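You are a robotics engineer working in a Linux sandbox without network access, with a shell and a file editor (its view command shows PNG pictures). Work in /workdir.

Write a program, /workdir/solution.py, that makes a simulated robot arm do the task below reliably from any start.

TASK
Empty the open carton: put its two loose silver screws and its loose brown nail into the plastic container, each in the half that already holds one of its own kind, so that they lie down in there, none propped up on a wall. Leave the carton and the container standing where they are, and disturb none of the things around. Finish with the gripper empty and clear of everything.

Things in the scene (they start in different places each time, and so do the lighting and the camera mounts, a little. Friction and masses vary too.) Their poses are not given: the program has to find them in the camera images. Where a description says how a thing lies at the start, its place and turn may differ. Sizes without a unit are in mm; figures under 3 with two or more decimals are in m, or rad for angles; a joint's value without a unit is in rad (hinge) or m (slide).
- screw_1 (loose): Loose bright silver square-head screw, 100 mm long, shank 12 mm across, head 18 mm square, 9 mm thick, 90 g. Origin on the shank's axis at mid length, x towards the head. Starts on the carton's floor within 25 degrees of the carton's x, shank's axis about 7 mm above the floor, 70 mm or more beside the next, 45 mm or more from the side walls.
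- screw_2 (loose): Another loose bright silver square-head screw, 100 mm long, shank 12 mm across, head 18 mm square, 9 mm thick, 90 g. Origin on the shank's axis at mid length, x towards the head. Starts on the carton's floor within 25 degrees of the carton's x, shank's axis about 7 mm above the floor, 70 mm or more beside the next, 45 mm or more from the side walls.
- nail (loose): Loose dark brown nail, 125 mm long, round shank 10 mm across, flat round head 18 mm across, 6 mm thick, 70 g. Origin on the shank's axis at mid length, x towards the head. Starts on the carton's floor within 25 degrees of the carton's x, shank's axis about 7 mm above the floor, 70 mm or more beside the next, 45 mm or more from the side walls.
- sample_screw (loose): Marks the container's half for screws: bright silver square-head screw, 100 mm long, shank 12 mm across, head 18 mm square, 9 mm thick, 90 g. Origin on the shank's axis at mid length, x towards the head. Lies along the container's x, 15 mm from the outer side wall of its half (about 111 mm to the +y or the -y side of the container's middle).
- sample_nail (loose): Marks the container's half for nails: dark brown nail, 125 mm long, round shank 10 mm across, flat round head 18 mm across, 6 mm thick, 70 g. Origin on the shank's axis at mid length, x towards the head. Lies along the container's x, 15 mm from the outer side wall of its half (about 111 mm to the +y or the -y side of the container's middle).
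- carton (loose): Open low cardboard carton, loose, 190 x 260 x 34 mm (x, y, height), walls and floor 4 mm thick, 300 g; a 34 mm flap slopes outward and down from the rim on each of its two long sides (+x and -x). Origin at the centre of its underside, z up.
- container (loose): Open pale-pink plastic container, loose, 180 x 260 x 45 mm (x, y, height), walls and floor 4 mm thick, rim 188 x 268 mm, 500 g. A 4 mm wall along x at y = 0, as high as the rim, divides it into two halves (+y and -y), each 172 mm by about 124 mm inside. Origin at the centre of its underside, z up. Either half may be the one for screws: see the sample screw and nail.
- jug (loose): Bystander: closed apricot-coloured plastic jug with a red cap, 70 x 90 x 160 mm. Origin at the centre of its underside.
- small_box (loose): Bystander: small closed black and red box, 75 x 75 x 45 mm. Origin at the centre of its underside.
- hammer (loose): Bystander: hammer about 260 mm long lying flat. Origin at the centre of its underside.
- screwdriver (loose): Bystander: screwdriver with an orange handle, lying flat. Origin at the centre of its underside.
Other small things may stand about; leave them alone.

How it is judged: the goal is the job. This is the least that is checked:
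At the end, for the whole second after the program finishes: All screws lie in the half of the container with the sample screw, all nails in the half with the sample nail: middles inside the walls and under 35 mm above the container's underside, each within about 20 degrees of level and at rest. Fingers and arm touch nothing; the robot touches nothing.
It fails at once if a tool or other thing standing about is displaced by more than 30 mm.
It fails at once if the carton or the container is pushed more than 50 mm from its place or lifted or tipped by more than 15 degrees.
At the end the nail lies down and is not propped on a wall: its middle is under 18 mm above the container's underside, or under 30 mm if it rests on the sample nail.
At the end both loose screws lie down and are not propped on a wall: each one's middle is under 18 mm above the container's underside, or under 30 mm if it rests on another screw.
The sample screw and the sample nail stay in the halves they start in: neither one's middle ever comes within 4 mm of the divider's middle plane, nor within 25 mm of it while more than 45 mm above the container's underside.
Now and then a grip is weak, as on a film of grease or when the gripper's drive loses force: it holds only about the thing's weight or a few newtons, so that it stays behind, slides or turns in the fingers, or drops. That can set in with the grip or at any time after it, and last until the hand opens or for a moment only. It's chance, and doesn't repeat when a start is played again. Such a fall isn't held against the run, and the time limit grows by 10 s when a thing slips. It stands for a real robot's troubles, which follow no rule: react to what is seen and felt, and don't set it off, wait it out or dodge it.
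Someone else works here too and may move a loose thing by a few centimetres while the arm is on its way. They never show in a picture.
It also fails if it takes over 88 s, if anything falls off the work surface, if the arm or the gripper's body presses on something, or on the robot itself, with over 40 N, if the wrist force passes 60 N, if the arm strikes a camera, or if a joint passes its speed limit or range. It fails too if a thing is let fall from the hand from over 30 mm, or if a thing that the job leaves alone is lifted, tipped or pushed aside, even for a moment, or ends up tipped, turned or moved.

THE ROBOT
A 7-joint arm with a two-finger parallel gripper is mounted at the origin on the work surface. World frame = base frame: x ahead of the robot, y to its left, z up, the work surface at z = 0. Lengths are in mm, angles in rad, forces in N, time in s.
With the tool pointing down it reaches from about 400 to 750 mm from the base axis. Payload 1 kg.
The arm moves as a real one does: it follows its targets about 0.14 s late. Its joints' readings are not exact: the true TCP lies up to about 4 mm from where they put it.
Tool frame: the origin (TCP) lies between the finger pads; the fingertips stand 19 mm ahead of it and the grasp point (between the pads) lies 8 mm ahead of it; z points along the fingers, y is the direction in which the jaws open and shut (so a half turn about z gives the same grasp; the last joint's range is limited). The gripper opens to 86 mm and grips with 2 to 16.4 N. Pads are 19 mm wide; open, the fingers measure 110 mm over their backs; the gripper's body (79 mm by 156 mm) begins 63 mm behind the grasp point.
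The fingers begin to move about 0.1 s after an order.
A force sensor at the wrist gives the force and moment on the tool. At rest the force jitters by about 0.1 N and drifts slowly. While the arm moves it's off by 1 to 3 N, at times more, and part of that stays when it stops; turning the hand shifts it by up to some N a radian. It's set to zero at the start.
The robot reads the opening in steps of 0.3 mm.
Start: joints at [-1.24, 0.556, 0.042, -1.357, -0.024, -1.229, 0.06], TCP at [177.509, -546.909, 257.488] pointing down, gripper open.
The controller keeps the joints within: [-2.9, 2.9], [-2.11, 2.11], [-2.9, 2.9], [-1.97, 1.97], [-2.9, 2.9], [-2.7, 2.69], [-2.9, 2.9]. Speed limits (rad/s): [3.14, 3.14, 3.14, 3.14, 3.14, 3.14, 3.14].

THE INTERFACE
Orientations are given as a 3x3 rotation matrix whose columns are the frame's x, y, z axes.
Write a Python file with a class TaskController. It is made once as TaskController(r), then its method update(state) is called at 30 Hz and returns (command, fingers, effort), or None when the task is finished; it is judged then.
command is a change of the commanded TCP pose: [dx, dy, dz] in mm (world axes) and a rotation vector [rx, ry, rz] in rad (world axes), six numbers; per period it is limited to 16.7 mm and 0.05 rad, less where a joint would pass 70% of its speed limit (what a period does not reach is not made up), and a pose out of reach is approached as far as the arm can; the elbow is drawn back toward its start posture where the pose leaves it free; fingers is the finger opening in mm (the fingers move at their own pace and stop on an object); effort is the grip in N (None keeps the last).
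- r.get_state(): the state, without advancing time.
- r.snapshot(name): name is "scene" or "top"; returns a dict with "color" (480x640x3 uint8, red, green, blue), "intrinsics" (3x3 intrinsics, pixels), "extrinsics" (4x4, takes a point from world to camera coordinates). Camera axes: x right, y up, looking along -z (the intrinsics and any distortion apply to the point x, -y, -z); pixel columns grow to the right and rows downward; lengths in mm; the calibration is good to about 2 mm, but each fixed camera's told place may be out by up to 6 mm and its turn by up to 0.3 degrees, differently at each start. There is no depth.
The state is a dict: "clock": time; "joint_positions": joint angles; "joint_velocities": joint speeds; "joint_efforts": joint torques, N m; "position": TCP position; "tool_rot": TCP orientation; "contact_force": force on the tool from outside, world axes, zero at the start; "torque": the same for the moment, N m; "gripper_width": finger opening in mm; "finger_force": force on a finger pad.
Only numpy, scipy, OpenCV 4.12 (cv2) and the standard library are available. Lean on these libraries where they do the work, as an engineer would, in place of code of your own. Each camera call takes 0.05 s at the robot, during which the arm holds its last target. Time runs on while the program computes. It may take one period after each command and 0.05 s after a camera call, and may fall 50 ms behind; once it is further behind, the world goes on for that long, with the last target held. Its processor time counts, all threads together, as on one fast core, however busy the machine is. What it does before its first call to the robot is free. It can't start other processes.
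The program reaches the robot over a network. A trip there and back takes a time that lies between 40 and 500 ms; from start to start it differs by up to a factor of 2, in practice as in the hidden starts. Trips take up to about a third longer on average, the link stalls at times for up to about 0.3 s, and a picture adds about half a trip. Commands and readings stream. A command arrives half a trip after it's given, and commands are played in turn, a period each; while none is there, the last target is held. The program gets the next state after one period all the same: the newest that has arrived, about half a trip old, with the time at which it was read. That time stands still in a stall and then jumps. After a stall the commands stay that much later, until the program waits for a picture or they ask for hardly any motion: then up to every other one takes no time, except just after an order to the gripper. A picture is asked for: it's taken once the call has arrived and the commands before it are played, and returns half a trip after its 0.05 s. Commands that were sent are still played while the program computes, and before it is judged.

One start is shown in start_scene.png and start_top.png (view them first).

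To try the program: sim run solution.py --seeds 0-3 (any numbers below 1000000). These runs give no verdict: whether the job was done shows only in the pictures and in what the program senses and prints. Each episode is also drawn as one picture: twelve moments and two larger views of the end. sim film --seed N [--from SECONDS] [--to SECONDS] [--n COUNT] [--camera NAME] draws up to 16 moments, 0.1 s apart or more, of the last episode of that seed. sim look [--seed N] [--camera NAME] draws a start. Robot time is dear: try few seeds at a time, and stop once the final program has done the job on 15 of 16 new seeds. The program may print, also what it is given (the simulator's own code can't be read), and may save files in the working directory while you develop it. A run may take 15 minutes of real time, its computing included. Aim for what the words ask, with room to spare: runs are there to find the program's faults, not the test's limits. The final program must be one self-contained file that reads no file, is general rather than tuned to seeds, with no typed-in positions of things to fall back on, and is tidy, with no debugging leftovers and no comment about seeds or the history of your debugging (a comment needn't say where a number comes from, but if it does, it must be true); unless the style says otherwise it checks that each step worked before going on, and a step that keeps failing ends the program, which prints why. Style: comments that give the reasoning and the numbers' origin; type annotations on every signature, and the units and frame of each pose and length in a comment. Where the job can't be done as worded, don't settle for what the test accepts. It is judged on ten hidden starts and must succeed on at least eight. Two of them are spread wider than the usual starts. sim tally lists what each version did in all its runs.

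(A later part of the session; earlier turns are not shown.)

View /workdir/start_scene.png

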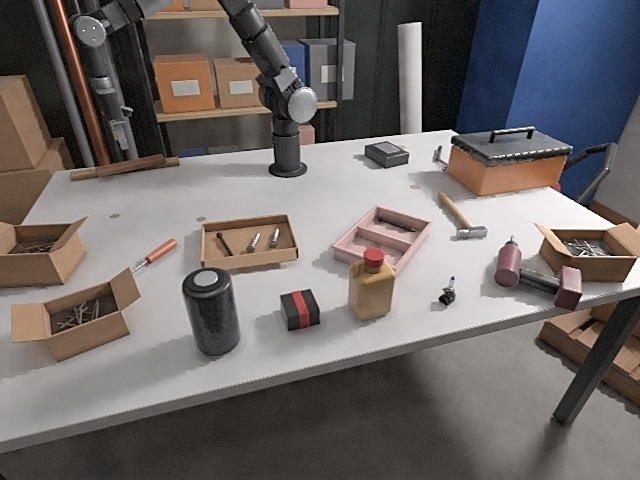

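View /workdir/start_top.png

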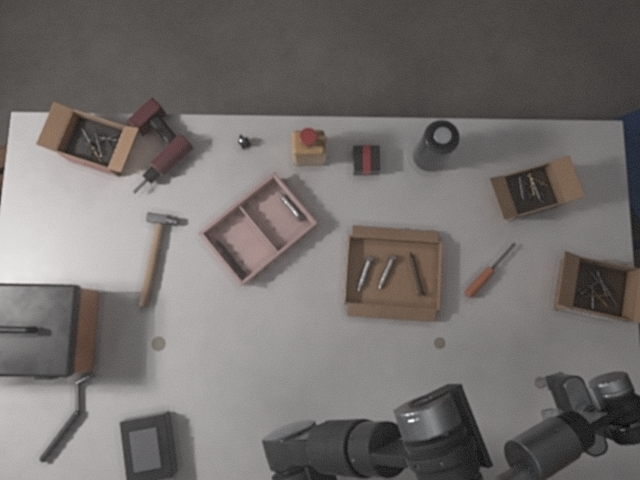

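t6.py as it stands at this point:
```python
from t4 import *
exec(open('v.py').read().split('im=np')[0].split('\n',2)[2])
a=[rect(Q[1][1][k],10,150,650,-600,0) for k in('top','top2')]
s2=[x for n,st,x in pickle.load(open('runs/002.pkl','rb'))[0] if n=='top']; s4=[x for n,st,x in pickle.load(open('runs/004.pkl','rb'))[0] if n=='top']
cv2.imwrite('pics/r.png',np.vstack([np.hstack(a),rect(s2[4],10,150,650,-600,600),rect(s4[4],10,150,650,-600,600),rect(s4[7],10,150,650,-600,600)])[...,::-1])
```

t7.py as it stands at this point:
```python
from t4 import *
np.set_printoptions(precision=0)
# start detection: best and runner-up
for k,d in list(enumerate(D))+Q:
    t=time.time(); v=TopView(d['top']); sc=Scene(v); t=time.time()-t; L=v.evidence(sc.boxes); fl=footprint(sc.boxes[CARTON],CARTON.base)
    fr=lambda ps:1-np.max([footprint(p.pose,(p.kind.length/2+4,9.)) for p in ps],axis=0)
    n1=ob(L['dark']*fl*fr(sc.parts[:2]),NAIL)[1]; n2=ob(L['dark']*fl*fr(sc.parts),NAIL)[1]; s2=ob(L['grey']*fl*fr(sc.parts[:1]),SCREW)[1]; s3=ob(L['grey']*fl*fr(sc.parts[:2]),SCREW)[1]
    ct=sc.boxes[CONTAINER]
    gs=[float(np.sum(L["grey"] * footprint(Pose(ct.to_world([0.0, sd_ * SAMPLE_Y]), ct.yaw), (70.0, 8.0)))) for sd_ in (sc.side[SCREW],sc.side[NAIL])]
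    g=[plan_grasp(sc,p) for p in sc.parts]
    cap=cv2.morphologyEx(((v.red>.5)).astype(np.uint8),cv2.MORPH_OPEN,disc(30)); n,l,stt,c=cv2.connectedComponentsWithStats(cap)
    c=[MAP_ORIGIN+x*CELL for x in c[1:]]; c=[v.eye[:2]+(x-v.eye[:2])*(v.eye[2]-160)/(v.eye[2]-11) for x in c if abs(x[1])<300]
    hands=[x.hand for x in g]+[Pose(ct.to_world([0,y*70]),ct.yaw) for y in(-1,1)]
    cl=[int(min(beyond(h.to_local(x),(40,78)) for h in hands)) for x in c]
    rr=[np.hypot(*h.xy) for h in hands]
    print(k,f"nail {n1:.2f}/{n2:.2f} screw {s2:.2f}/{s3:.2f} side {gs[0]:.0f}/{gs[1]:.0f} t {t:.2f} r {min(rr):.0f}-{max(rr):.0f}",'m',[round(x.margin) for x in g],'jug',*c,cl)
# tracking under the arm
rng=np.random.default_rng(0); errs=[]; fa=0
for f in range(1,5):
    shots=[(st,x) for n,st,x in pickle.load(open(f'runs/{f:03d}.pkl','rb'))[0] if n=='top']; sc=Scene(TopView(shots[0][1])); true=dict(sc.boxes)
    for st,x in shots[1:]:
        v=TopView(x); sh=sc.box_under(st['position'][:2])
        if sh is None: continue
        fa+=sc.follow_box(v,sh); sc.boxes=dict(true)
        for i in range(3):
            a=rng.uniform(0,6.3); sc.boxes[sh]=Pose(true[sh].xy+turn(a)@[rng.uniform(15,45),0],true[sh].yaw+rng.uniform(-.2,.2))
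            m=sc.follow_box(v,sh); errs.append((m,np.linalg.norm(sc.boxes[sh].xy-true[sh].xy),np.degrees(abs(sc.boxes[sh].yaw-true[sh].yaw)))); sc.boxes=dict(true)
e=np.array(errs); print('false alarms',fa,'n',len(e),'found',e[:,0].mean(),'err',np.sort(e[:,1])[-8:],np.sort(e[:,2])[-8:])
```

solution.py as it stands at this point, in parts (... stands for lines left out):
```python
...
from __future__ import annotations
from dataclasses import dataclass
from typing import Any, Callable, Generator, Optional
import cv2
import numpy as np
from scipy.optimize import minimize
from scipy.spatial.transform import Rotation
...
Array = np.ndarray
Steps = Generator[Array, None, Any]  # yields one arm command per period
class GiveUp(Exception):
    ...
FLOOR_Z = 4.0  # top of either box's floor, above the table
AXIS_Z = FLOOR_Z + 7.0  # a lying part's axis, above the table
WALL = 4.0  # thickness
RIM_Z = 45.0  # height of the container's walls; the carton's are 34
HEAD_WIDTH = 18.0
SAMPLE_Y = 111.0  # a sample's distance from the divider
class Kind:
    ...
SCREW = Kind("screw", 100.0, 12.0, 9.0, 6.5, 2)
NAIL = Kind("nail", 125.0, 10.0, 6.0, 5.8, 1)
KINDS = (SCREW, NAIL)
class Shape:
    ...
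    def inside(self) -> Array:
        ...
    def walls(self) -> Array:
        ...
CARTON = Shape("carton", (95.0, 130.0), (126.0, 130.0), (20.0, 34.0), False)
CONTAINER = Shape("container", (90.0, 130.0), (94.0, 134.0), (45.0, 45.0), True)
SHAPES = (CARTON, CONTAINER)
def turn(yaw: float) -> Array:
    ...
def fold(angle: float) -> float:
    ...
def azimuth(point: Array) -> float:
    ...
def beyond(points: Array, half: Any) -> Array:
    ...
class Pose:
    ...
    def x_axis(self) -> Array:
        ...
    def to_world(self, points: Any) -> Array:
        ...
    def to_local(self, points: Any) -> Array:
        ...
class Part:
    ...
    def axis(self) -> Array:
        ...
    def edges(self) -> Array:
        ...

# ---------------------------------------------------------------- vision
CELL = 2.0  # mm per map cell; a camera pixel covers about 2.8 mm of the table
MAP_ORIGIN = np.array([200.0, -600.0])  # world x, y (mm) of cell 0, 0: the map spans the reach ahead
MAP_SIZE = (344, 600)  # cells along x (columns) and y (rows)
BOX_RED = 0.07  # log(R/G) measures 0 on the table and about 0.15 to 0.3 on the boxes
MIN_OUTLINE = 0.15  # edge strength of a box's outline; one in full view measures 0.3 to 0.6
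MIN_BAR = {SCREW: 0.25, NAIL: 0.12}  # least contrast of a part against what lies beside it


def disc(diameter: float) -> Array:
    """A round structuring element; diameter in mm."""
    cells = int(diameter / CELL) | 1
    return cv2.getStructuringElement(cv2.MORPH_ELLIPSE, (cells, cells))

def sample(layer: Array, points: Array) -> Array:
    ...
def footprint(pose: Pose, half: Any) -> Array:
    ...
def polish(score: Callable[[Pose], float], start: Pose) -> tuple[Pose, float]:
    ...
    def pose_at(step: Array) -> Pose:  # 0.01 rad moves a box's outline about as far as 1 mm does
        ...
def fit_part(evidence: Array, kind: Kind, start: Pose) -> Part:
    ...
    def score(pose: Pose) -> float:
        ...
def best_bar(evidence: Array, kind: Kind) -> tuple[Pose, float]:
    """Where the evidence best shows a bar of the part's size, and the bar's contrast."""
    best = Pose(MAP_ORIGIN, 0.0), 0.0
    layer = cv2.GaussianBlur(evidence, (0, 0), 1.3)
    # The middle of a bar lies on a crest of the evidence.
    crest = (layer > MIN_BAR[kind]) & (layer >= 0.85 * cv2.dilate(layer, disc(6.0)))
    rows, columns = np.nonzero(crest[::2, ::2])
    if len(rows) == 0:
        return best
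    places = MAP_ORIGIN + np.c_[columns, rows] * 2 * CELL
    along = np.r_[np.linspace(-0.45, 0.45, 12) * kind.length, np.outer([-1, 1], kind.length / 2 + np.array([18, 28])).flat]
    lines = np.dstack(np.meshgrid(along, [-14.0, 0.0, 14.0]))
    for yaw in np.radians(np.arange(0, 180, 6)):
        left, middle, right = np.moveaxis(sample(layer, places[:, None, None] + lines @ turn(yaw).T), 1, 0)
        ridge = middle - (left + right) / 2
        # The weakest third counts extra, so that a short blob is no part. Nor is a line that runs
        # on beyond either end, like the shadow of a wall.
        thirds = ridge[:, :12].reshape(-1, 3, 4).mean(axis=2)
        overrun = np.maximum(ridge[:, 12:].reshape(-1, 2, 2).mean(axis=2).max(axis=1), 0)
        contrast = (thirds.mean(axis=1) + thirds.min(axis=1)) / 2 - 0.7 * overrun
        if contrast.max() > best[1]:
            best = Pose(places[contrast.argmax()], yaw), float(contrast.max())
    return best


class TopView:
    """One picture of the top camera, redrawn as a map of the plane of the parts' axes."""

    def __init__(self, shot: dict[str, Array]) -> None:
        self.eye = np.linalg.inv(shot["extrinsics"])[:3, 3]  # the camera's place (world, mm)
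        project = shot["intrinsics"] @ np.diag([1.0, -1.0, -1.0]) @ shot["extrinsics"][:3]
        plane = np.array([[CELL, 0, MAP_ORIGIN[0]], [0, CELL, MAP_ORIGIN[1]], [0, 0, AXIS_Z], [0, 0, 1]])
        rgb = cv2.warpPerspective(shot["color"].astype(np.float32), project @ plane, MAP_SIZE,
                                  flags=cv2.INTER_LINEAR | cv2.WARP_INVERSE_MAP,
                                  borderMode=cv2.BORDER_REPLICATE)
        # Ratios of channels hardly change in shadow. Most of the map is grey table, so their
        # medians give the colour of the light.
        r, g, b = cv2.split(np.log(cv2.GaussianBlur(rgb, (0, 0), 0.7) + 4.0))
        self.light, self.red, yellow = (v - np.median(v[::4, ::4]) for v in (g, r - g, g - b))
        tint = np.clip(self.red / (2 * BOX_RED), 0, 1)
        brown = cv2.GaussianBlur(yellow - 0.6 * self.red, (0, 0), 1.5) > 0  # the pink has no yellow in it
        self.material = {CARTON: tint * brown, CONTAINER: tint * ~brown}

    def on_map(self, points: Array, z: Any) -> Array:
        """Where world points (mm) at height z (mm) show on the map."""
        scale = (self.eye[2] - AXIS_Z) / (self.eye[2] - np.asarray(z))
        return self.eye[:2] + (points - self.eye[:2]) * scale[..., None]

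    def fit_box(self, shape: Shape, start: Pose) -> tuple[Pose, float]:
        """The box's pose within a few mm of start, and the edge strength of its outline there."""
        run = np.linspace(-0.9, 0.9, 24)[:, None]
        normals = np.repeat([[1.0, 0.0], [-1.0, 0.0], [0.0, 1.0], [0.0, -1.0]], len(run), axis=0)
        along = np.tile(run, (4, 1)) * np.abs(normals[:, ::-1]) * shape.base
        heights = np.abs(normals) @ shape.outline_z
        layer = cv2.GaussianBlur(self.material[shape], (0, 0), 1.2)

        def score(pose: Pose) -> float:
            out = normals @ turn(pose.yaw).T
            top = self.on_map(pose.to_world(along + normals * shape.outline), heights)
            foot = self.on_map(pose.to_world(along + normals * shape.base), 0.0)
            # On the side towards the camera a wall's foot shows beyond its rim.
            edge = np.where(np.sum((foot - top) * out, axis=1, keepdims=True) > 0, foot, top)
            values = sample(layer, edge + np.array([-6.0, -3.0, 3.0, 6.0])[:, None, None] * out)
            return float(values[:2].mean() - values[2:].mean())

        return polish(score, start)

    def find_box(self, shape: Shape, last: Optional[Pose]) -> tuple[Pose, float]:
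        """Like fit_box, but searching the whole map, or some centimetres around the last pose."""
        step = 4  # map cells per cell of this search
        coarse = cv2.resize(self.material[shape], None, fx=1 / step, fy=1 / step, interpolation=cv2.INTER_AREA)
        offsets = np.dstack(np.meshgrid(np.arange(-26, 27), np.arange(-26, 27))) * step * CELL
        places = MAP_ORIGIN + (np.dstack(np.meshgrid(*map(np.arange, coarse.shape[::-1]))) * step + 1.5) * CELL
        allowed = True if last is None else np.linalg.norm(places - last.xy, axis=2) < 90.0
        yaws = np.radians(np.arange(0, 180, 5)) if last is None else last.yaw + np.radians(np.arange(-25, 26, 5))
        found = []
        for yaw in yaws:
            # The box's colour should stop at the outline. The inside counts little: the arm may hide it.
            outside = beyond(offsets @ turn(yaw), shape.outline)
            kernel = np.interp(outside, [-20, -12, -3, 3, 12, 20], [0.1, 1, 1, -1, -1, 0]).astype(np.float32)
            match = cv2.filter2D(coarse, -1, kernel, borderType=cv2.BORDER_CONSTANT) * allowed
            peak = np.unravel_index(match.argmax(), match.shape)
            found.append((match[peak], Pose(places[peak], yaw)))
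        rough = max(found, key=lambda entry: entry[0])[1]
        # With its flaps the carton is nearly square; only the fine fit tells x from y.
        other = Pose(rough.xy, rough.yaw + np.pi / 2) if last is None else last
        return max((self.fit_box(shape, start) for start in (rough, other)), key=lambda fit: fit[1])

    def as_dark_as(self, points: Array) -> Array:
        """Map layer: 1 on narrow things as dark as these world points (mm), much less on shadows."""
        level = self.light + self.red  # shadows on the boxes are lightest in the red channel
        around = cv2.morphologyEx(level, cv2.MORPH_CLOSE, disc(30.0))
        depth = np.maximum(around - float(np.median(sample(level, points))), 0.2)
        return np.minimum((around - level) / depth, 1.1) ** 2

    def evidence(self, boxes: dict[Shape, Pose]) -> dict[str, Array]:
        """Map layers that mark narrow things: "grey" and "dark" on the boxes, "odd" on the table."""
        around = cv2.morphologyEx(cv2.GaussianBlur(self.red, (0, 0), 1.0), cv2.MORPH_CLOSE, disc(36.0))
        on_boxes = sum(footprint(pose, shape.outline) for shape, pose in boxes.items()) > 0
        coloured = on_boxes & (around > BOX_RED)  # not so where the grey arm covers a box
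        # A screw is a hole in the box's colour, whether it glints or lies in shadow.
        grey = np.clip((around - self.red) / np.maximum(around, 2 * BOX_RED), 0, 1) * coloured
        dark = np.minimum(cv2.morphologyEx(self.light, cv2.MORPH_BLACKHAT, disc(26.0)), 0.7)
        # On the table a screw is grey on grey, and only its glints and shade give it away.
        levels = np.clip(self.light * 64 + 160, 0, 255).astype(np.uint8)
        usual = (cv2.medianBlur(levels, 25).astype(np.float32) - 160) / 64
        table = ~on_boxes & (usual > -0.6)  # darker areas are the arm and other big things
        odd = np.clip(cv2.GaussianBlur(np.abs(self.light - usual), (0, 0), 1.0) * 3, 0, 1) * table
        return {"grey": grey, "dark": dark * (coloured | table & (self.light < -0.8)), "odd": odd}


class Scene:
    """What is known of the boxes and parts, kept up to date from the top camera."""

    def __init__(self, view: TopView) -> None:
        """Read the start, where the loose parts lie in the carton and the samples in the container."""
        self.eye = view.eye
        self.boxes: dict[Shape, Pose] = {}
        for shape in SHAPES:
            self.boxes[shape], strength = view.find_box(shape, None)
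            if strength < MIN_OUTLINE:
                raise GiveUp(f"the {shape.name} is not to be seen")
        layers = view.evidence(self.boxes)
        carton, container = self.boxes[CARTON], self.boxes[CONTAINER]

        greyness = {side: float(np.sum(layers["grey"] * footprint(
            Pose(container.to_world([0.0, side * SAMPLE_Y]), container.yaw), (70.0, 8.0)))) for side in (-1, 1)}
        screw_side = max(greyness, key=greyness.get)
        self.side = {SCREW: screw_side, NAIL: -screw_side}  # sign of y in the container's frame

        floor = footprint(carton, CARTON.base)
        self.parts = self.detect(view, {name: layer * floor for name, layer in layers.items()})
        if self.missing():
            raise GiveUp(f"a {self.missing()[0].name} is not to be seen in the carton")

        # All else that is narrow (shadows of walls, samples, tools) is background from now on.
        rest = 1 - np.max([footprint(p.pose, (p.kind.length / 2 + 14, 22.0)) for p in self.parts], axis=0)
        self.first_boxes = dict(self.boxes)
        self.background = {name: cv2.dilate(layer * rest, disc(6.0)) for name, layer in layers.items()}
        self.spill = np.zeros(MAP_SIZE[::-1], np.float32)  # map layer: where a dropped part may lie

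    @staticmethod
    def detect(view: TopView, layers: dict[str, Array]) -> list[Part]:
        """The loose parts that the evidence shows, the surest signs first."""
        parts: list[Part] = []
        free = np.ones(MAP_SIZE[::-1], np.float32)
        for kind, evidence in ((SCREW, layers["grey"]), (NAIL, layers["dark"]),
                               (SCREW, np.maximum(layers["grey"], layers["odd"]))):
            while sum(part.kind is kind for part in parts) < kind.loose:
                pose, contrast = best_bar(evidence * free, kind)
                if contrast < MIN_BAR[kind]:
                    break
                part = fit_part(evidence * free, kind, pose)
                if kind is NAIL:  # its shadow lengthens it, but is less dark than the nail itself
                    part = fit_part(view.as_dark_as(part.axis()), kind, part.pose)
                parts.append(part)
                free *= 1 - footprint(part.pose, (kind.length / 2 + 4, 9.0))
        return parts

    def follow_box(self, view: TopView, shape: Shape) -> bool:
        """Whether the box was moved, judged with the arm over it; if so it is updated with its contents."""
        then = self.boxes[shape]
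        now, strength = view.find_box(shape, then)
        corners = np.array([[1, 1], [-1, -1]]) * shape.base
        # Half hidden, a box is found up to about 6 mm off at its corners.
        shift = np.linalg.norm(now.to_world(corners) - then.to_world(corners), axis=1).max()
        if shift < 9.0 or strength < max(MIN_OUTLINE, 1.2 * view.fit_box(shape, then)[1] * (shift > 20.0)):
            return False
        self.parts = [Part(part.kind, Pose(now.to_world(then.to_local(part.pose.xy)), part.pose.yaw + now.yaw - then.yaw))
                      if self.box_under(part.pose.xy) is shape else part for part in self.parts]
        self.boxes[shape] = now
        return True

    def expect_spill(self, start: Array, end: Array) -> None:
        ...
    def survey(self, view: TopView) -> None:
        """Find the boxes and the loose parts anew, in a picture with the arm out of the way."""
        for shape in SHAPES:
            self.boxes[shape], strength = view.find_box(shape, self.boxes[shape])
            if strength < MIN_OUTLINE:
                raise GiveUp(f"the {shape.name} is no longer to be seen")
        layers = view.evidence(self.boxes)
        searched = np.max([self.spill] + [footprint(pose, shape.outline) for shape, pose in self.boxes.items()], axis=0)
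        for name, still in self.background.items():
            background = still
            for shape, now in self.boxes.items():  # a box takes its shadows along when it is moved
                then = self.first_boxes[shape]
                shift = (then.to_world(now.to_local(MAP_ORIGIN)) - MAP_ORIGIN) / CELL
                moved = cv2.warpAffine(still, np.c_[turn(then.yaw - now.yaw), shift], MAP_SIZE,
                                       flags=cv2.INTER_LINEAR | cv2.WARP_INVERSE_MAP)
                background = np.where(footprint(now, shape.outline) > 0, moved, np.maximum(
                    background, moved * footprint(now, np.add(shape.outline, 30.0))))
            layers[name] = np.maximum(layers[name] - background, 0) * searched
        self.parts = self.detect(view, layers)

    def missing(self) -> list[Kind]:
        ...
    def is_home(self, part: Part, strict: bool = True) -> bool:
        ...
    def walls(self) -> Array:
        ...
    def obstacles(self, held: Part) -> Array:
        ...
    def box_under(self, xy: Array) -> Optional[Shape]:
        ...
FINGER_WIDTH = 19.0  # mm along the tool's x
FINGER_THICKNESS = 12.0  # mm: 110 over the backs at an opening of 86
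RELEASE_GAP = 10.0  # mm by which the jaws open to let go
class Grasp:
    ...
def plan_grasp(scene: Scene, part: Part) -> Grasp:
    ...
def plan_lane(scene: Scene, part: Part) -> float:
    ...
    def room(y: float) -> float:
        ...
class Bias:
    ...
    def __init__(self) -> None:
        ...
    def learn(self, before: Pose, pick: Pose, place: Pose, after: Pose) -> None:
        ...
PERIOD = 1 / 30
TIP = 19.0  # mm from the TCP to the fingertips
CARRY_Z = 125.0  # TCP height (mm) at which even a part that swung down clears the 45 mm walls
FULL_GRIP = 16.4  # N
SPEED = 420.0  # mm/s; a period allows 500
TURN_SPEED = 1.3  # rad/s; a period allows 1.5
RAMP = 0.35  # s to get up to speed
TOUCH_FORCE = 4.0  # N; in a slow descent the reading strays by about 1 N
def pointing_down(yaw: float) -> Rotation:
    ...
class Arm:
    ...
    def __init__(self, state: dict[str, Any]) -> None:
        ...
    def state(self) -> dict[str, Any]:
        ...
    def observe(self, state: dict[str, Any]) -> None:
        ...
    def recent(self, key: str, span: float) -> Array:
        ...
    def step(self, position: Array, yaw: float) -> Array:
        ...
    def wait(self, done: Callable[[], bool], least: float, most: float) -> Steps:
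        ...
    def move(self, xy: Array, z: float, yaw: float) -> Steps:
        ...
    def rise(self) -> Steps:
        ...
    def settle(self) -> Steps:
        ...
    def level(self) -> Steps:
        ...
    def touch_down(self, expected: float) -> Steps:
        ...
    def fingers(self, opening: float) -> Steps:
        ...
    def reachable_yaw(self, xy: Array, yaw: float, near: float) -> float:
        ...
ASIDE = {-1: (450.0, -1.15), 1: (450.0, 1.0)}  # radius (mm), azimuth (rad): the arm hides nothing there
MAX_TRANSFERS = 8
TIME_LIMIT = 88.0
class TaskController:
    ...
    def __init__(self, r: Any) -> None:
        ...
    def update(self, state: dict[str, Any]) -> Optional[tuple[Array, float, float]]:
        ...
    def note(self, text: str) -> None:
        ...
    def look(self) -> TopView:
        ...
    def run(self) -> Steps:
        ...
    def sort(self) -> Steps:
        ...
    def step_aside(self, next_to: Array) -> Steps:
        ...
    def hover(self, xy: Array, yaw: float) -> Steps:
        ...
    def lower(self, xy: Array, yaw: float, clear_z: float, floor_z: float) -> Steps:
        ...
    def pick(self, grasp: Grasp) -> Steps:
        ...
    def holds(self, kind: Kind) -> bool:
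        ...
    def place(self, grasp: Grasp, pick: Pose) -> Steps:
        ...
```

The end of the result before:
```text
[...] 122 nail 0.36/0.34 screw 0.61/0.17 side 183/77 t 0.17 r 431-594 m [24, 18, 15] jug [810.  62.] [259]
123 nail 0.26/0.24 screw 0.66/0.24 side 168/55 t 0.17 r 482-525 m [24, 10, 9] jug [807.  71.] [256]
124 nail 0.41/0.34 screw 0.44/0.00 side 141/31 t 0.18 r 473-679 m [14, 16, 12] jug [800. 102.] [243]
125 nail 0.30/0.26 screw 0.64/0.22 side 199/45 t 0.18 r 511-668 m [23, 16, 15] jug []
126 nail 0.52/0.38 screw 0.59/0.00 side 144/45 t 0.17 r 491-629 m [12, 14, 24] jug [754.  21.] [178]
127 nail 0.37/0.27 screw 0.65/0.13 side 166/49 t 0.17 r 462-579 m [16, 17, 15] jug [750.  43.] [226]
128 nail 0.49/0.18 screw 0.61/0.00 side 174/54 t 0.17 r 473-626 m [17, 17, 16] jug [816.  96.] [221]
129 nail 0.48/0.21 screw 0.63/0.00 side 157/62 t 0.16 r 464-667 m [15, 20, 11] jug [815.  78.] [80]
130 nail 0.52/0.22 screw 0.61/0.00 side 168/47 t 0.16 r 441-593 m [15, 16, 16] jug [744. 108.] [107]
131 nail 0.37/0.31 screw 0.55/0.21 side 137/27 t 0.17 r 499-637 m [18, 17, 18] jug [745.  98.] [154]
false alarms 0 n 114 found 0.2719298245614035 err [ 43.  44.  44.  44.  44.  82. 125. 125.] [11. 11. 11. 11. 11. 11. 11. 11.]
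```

```bash
cd /workdir; cat > t8.py <<'E'
from t4 import *
ims=[]
def patch(l,pose,hx,hy):
    g=np.dstack(np.meshgrid(np.arange(-hx,hx,1.),np.arange(-hy,hy,1.))); return sample(l,pose.to_world(g))
for k,d in Q:
    if k not in (103,105,108,109,114,115,116,120,122,123,125,131): continue
    v=TopView(d['top']); sc=Scene(v); L=v.evidence(sc.boxes); c=sc.boxes[CARTON]; fl=footprint(c,CARTON.base)
    fr=lambda ps:1-np.max([footprint(p.pose,(p.kind.length/2+4,9.)) for p in ps],axis=0)
    p=ob(L['dark']*fl*fr(sc.parts),NAIL)[0]; print(k,c.to_local(p.xy),round(np.degrees(fold(p.yaw-c.yaw))),c.to_local(sc.parts[2].pose.xy))
    ct=sc.boxes[CONTAINER]
    ims.append(np.hstack([patch(v.light+v.red,c,105,140)*150+230,patch(L['dark'],c,105,140)*300,patch(L['grey'],ct,105,140)*250,patch(v.light+v.red,ct,105,140)*120+200]))
cv2.imwrite('pics/r.png',np.vstack([np.hstack(ims[i:i+2]) for i in range(0,12,2)]).clip(0,255).astype(np.uint8))
E
python3 t8.py
```

View /workdir/pics/r.png

```text
103 [87.8 63.4] -86 [ 6.  -1.3]
105 [83.8 -5.6] -84 [ 0.7 65.7]
108 [ -9.2 123. ] -3 [ 5.6 -2.4]
109 [-6.3  2.9] 3 [-91.  -45.6]
114 [-90.3 -56.8] -85 [ -9.7 -69.6]
115 [84.1 63.3] -85 [ -1.3 -73.6]
116 [-87.3 -30.4] 85 [ -1.4 -75.2]
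120 [86.6 48.8] -86 [  5.6 -66.8]
122 [86.1  1.3] -84 [  3.2 -78. ]
123 [ 2.8 61. ] -2 [ 12.4 -75.1]
125 [ 86.5 -60. ] -85 [ 8.6 75.4]
131 [ 2.  12.6] 11 [  6.9 -65.7]
```

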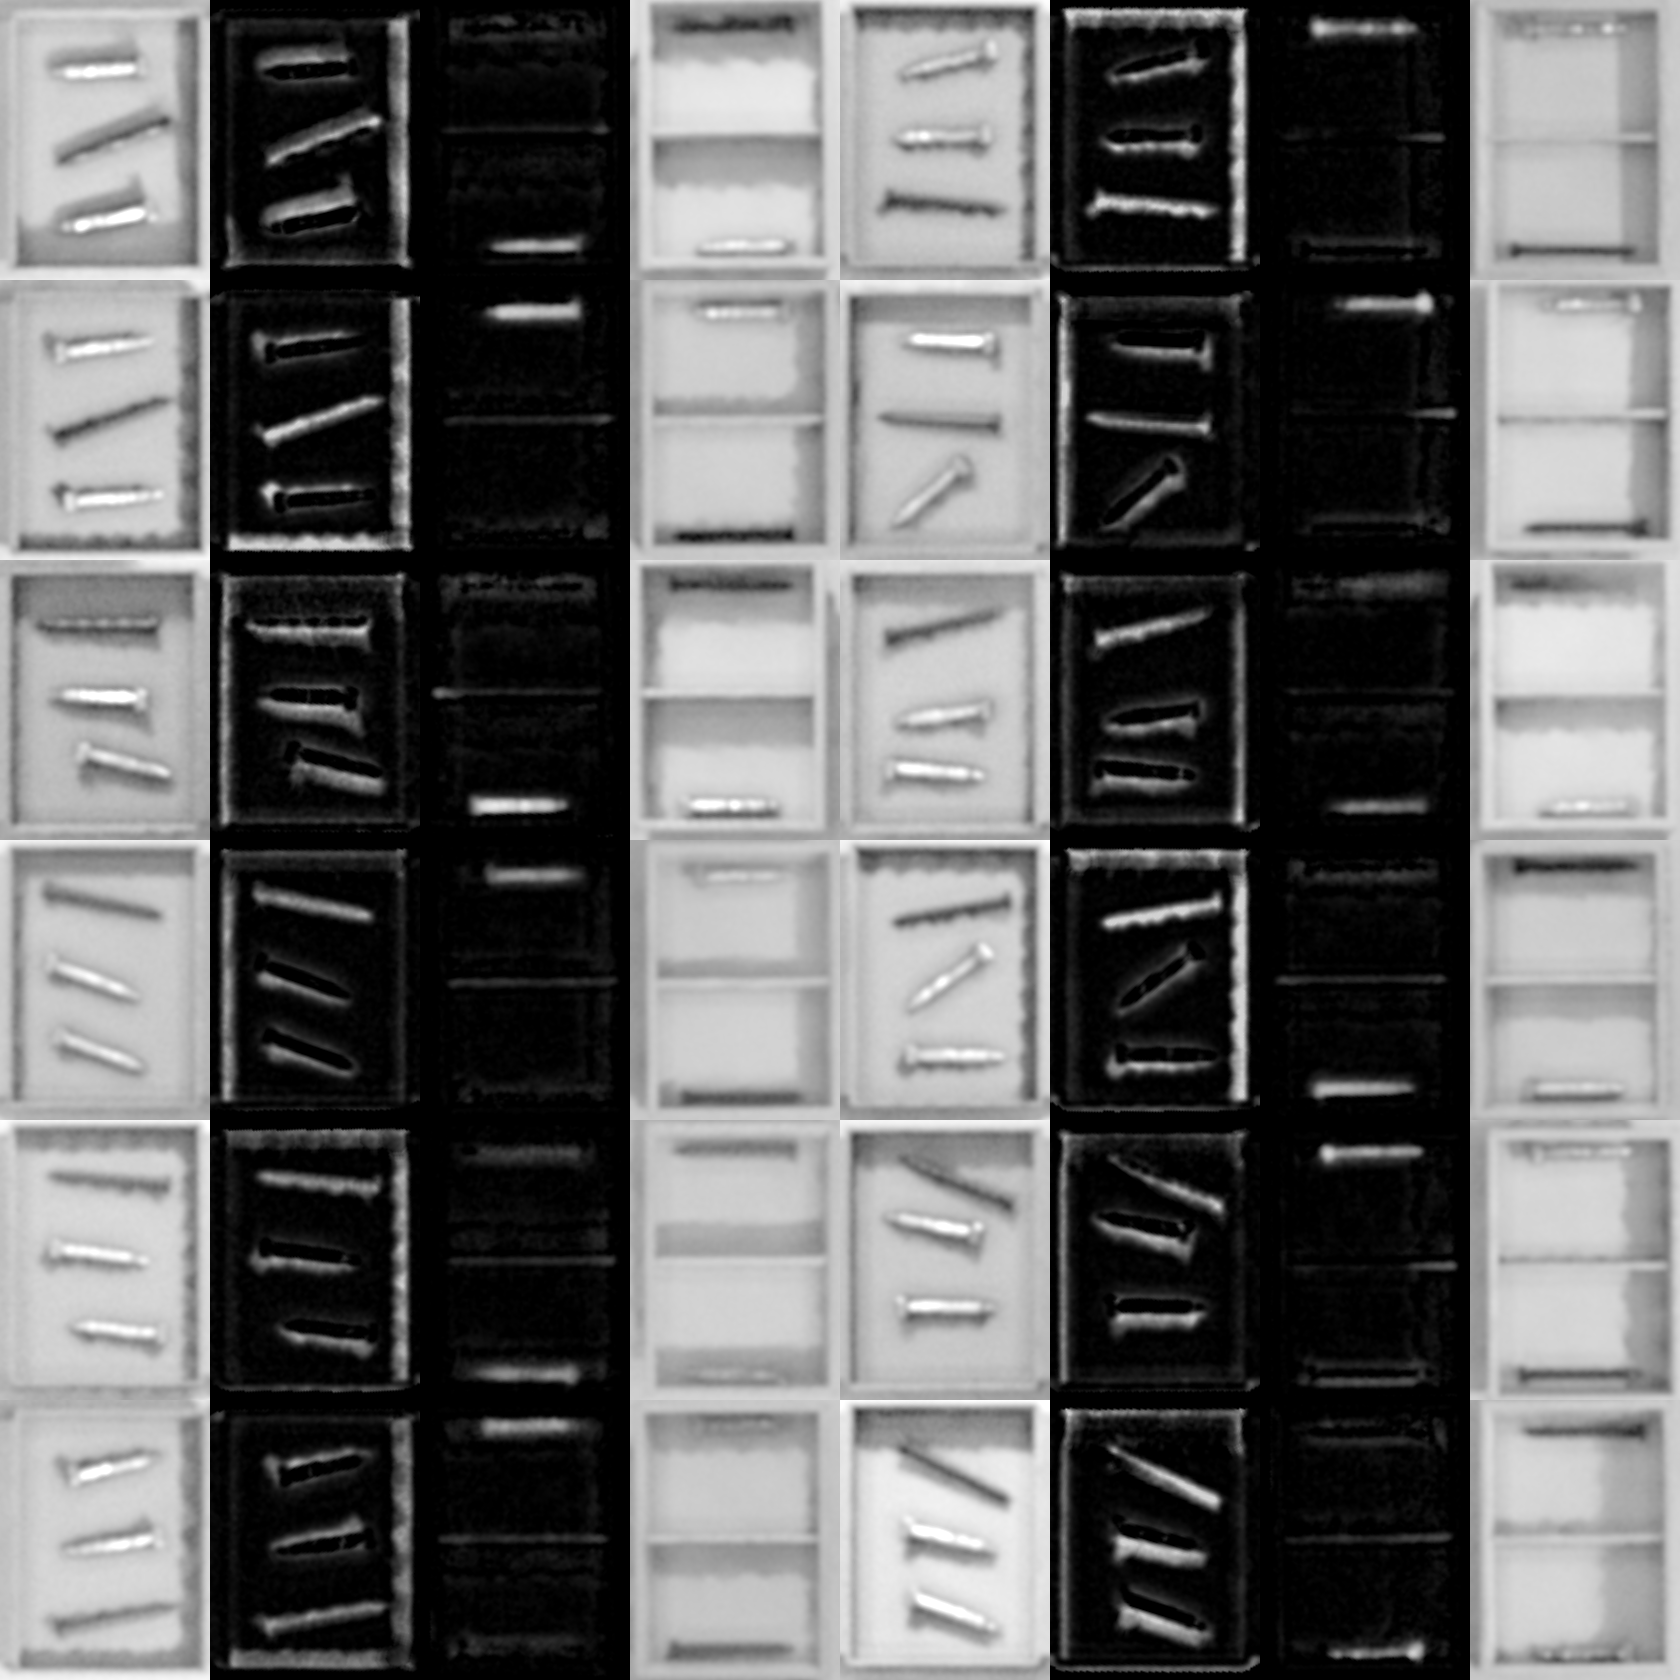

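```bash
cd /workdir; cat > ed.py <<'E'
s=open('solution.py').read()
def rep(a,b):
    global s
    assert s.count(a)==1,(s.count(a),a); s=s.replace(a,b)
def between(a,b,new):
    global s
    i=s.index(a); j=s.index(b,i) if b else len(s); s=s[:i]+new+s[j:]
def save(): open('solution.py','w').write(s)
E
python3 - <<'E'
exec(open('ed.py').read())
between("        greyness = {","        if self.missing():",'''        # Of the two samples the screw is the greyer and the brighter. Either sign alone can
        # mislead in glare or shadow, so they are added; they span about the same range.
        signs = cv2.GaussianBlur(layers["grey"] + view.light, (0, 0), 1.0)
        lane = np.dstack(np.meshgrid(np.arange(-40.0, 41.0, 4.0), SAMPLE_Y + np.arange(-3.0, 4.0)))
        screw_side = max((-1, 1), key=lambda side: sample(signs, container.to_world(lane * side)).mean())
        self.side = {SCREW: screw_side, NAIL: -screw_side}  # sign of y in the container's frame

        floor = footprint(carton, CARTON.base)
        by_walls = np.maximum(footprint(carton, CARTON.inside - 20.0), SHADOW_WEIGHT)
        self.parts = self.detect(view, layers["grey"] * floor, layers["dark"] * floor * by_walls, layers["odd"] * 0)
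''')
between("    def detect(","    def follow_box",'''    def detect(view: TopView, grey: Array, dark: Array, odd: Array) -> list[Part]:
        """The loose parts that the layers of evidence show, the surest signs first."""
        parts: list[Part] = []
        for kind, evidence in ((SCREW, grey), (NAIL, dark), (SCREW, np.maximum(grey, odd))):
            while sum(part.kind is kind for part in parts) < kind.loose:
                rest = evidence.copy()
                for part in parts:
                    rest *= 1 - footprint(part.pose, (part.kind.length / 2 + 4, 9.0))
                    if part.kind is not kind:  # its shadow or its glint would pass for the other kind
                        rest *= np.maximum(1 - footprint(part.pose, (part.kind.length / 2 + 14, 22.0)), SHADOW_WEIGHT)
                pose, contrast = best_bar(rest, kind)
                if contrast < MIN_BAR[kind]:
                    break
                part = fit_part(rest, kind, pose)
                if kind is NAIL:  # its shadow lengthens it, but is less dark than the nail itself
                    part = fit_part(view.as_dark_as(part.axis()), kind, part.pose)
                parts.append(part)
        return parts

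''')
rep("self.parts = self.detect(view, layers)","self.parts = self.detect(view, **layers)")
rep("NAIL: 0.12}  # least contrast of a part against what lies beside it\n","NAIL: 0.16}  # least contrast of a part; most measure 0.3 to 0.7\nSHADOW_WEIGHT = 0.4  # what evidence counts for where a shadow is likely to be\n")
between("    def fit_box","        run = np","""    def outline_score(self, shape: Shape) -> Callable[[Pose], float]:
        \"\"\"A function that gives the edge strength along the box's outline for any pose of it.\"\"\"
""")
rep("        return polish(score, start)\n\n    def find_box","        return score\n\n    def find_box")
rep('"""Like fit_box, but searching the whole map, or some centimetres around the last pose."""','"""The box\'s pose and edge strength; the search is of the whole map, or around the last pose."""')
between("        rough = max(found","    def as_dark_as",'''        found.sort(key=lambda entry: -entry[0])
        starts = [pose for _, pose in found[:3]]
        # With its flaps the carton is nearly square; only the fine fit tells x from y.
        starts.append(Pose(starts[0].xy, starts[0].yaw + np.pi / 2) if last is None else last)
        score = self.outline_score(shape)
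        return max((polish(score, start) for start in starts), key=lambda fit: fit[1])

''')
rep("strength < max(MIN_OUTLINE, 1.2 * view.fit_box(shape, then)[1] * (shift > 20.0))","strength < max(0.6 * MIN_OUTLINE, 1.3 * view.outline_score(shape)(then))")
save()
E
python3 - <<'E'
s=open('/workdir/t7.py').read()
a=s.index("    fr=lambda"); b=s.index("    ct=sc")
s=s[:a]+'''    fr=lambda ps,e=4,w=9.:1-np.max([footprint(p.pose,(p.kind.length/2+e,w)) for p in ps],axis=0)
    dk=L['dark']*fl*np.maximum(footprint(sc.boxes[CARTON],CARTON.inside-20.),.4)*np.maximum(fr(sc.parts[:2],14,22.),.4)
    n1=ob(dk*fr(sc.parts[:2]),NAIL)[1]; n2=ob(dk*fr(sc.parts[:2])*fr(sc.parts[2:],4,16.),NAIL)[1]; s2=ob(L['grey']*fl*fr(sc.parts[:1]),SCREW)[1]; s3=ob(L['grey']*fl*fr(sc.parts[:2]),SCREW)[1]
'''+s[b:]
a=s.index("    gs=["); b=s.index("    g=[plan")
s=s[:a]+'''    lane = np.dstack(np.meshgrid(np.arange(-40.0, 41.0, 4.0), SAMPLE_Y + np.arange(-3.0, 4.0)))*sc.side[SCREW]
    gs=[100*(sample(l,ct.to_world(lane)).mean()-sample(l,ct.to_world(-lane)).mean()) for l in (L['grey'],v.light)]
'''+s[b:]
s=s.replace(",'jug',*c,cl","")
open('/workdir/t7.py','w').write(s)
E
python3 t7.py
```

```text
0 nail 0.49/0.11 screw 0.56/0.00 side 30/13 t 0.18 r 514-702 m [15, 14, 16]
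1 nail 0.34/0.02 screw 0.63/0.23 side 39/55 t 0.18 r 496-655 m [16, 15, 23]
2 nail 0.47/0.11 screw 0.67/0.22 side 45/54 t 0.18 r 597-665 m [15, 16, 16]
3 nail 0.52/0.14 screw 0.50/0.00 side 37/66 t 0.17 r 527-652 m [15, 20, 18]
4 nail 0.53/0.13 screw 0.48/0.07 side 31/50 t 0.18 r 553-686 m [18, 20, 12]
5 nail 0.44/0.07 screw 0.58/0.00 side 23/39 t 0.18 r 466-656 m [16, 10, 15]
6 nail 0.48/0.08 screw 0.57/0.27 side 26/14 t 0.18 r 514-658 m [14, 21, 20]
7 nail 0.34/0.07 screw 0.61/0.00 side 27/36 t 0.18 r 547-687 m [17, 16, 16]
100 nail 0.34/0.05 screw 0.47/0.00 side 31/33 t 0.17 r 507-650 m [21, 19, 16]
101 nail 0.43/0.11 screw 0.56/0.00 side 1/15 t 0.18 r 475-576 m [24, 14, 14]
102 nail 0.46/0.00 screw 0.65/0.00 side 18/-10 t 0.17 r 535-684 m [20, 15, 13]
103 nail 0.34/0.11 screw 0.62/0.33 side 24/92 t 0.18 r 485-679 m [14, 18, 21]
104 nail 0.49/0.15 screw 0.55/0.24 side 41/73 t 0.17 r 539-636 m [15, 19, 18]
105 nail 0.50/0.16 screw 0.58/0.05 side 52/69 t 0.17 r 491-673 m [22, 13, 21]
106 nail 0.49/0.16 screw 0.50/0.00 side 24/29 t 0.17 r 497-656 m [14, 14, 20]
107 nail 0.53/0.04 screw 0.52/0.04 side 41/89 t 0.17 r 483-710 m [19, 10, 20]
108 nail 0.48/0.17 screw 0.63/0.17 side 61/91 t 0.18 r 455-640 m [16, 14, 24]
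109 nail 0.33/0.13 screw 0.57/0.28 side 28/56 t 0.17 r 479-698 m [14, 20, 11]
110 nail 0.54/0.14 screw 0.56/0.00 side 41/57 t 0.17 r 467-600 m [9, 18, 18]
111 nail 0.54/0.02 screw 0.54/0.00 side 35/49 t 0.16 r 431-620 m [15, 13, 22]
112 nail 0.48/0.13 screw 0.63/0.00 side 50/77 t 0.16 r 468-644 m [18, 14, 14]
113 nail 0.37/0.11 screw 0.59/0.26 side 37/62 t 0.17 r 503-642 m [24, 14, 15]
114 nail 0.32/0.10 screw 0.66/0.45 side 36/57 t 0.17 r 455-634 m [16, 18, 20]
115 nail 0.36/0.10 screw 0.52/0.08 side 8/49 t 0.17 r 487-607 m [14, 16, 18]
116 nail 0.35/0.11 screw 0.72/0.10 side 22/24 t 0.17 r 432-641 m [21, 18, 15]
117 nail 0.54/0.18 screw 0.55/0.33 side 45/53 t 0.18 r 504-644 m [12, 12, 18]
118 nail 0.39/0.13 screw 0.56/0.25 side 47/41 t 0.18 r 482-616 m [20, 17, 19]
119 nail 0.44/0.14 screw 0.50/0.00 side 44/71 t 0.18 r 531-661 m [14, 18, 14]
120 nail 0.50/0.17 screw 0.54/0.00 side 48/100 t 0.17 r 468-672 m [16, 18, 12]
121 nail 0.33/0.08 screw 0.67/0.20 side 21/31 t 0.17 r 541-666 m [24, 16, 17]
122 nail 0.36/0.13 screw 0.61/0.17 side 26/33 t 0.16 r 431-594 m [24, 18, 15]
123 nail 0.25/0.09 screw 0.66/0.24 side 48/48 t 0.16 r 483-525 m [24, 10, 9]
124 nail 0.41/0.13 screw 0.44/0.00 side 28/69 t 0.16 r 473-679 m [14, 16, 12]
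125 nail 0.30/0.09 screw 0.64/0.22 side 42/31 t 0.16 r 511-668 m [23, 16, 15]
126 nail 0.53/0.15 screw 0.59/0.00 side 31/21 t 0.17 r 491-629 m [12, 14, 24]
127 nail 0.37/0.11 screw 0.65/0.13 side 25/6 t 0.16 r 462-579 m [16, 17, 15]
128 nail 0.49/0.02 screw 0.61/0.00 side 25/-13 t 0.17 r 473-626 m [17, 17, 16]
129 nail 0.48/0.07 screw 0.63/0.00 side 16/28 t 0.16 r 464-668 m [15, 20, 11]
130 nail 0.52/0.08 screw 0.61/0.00 side 25/-15 t 0.17 r 441-593 m [15, 16, 16]
131 nail 0.37/0.11 screw 0.55/0.21 side 33/51 t 0.17 r 500-637 m [18, 17, 18]
false alarms 0 n 114 found 1.0 err [  3.   3.   3.   3.  77.  82. 125. 125.] [1. 1. 1. 1. 1. 1. 1. 2.]
```

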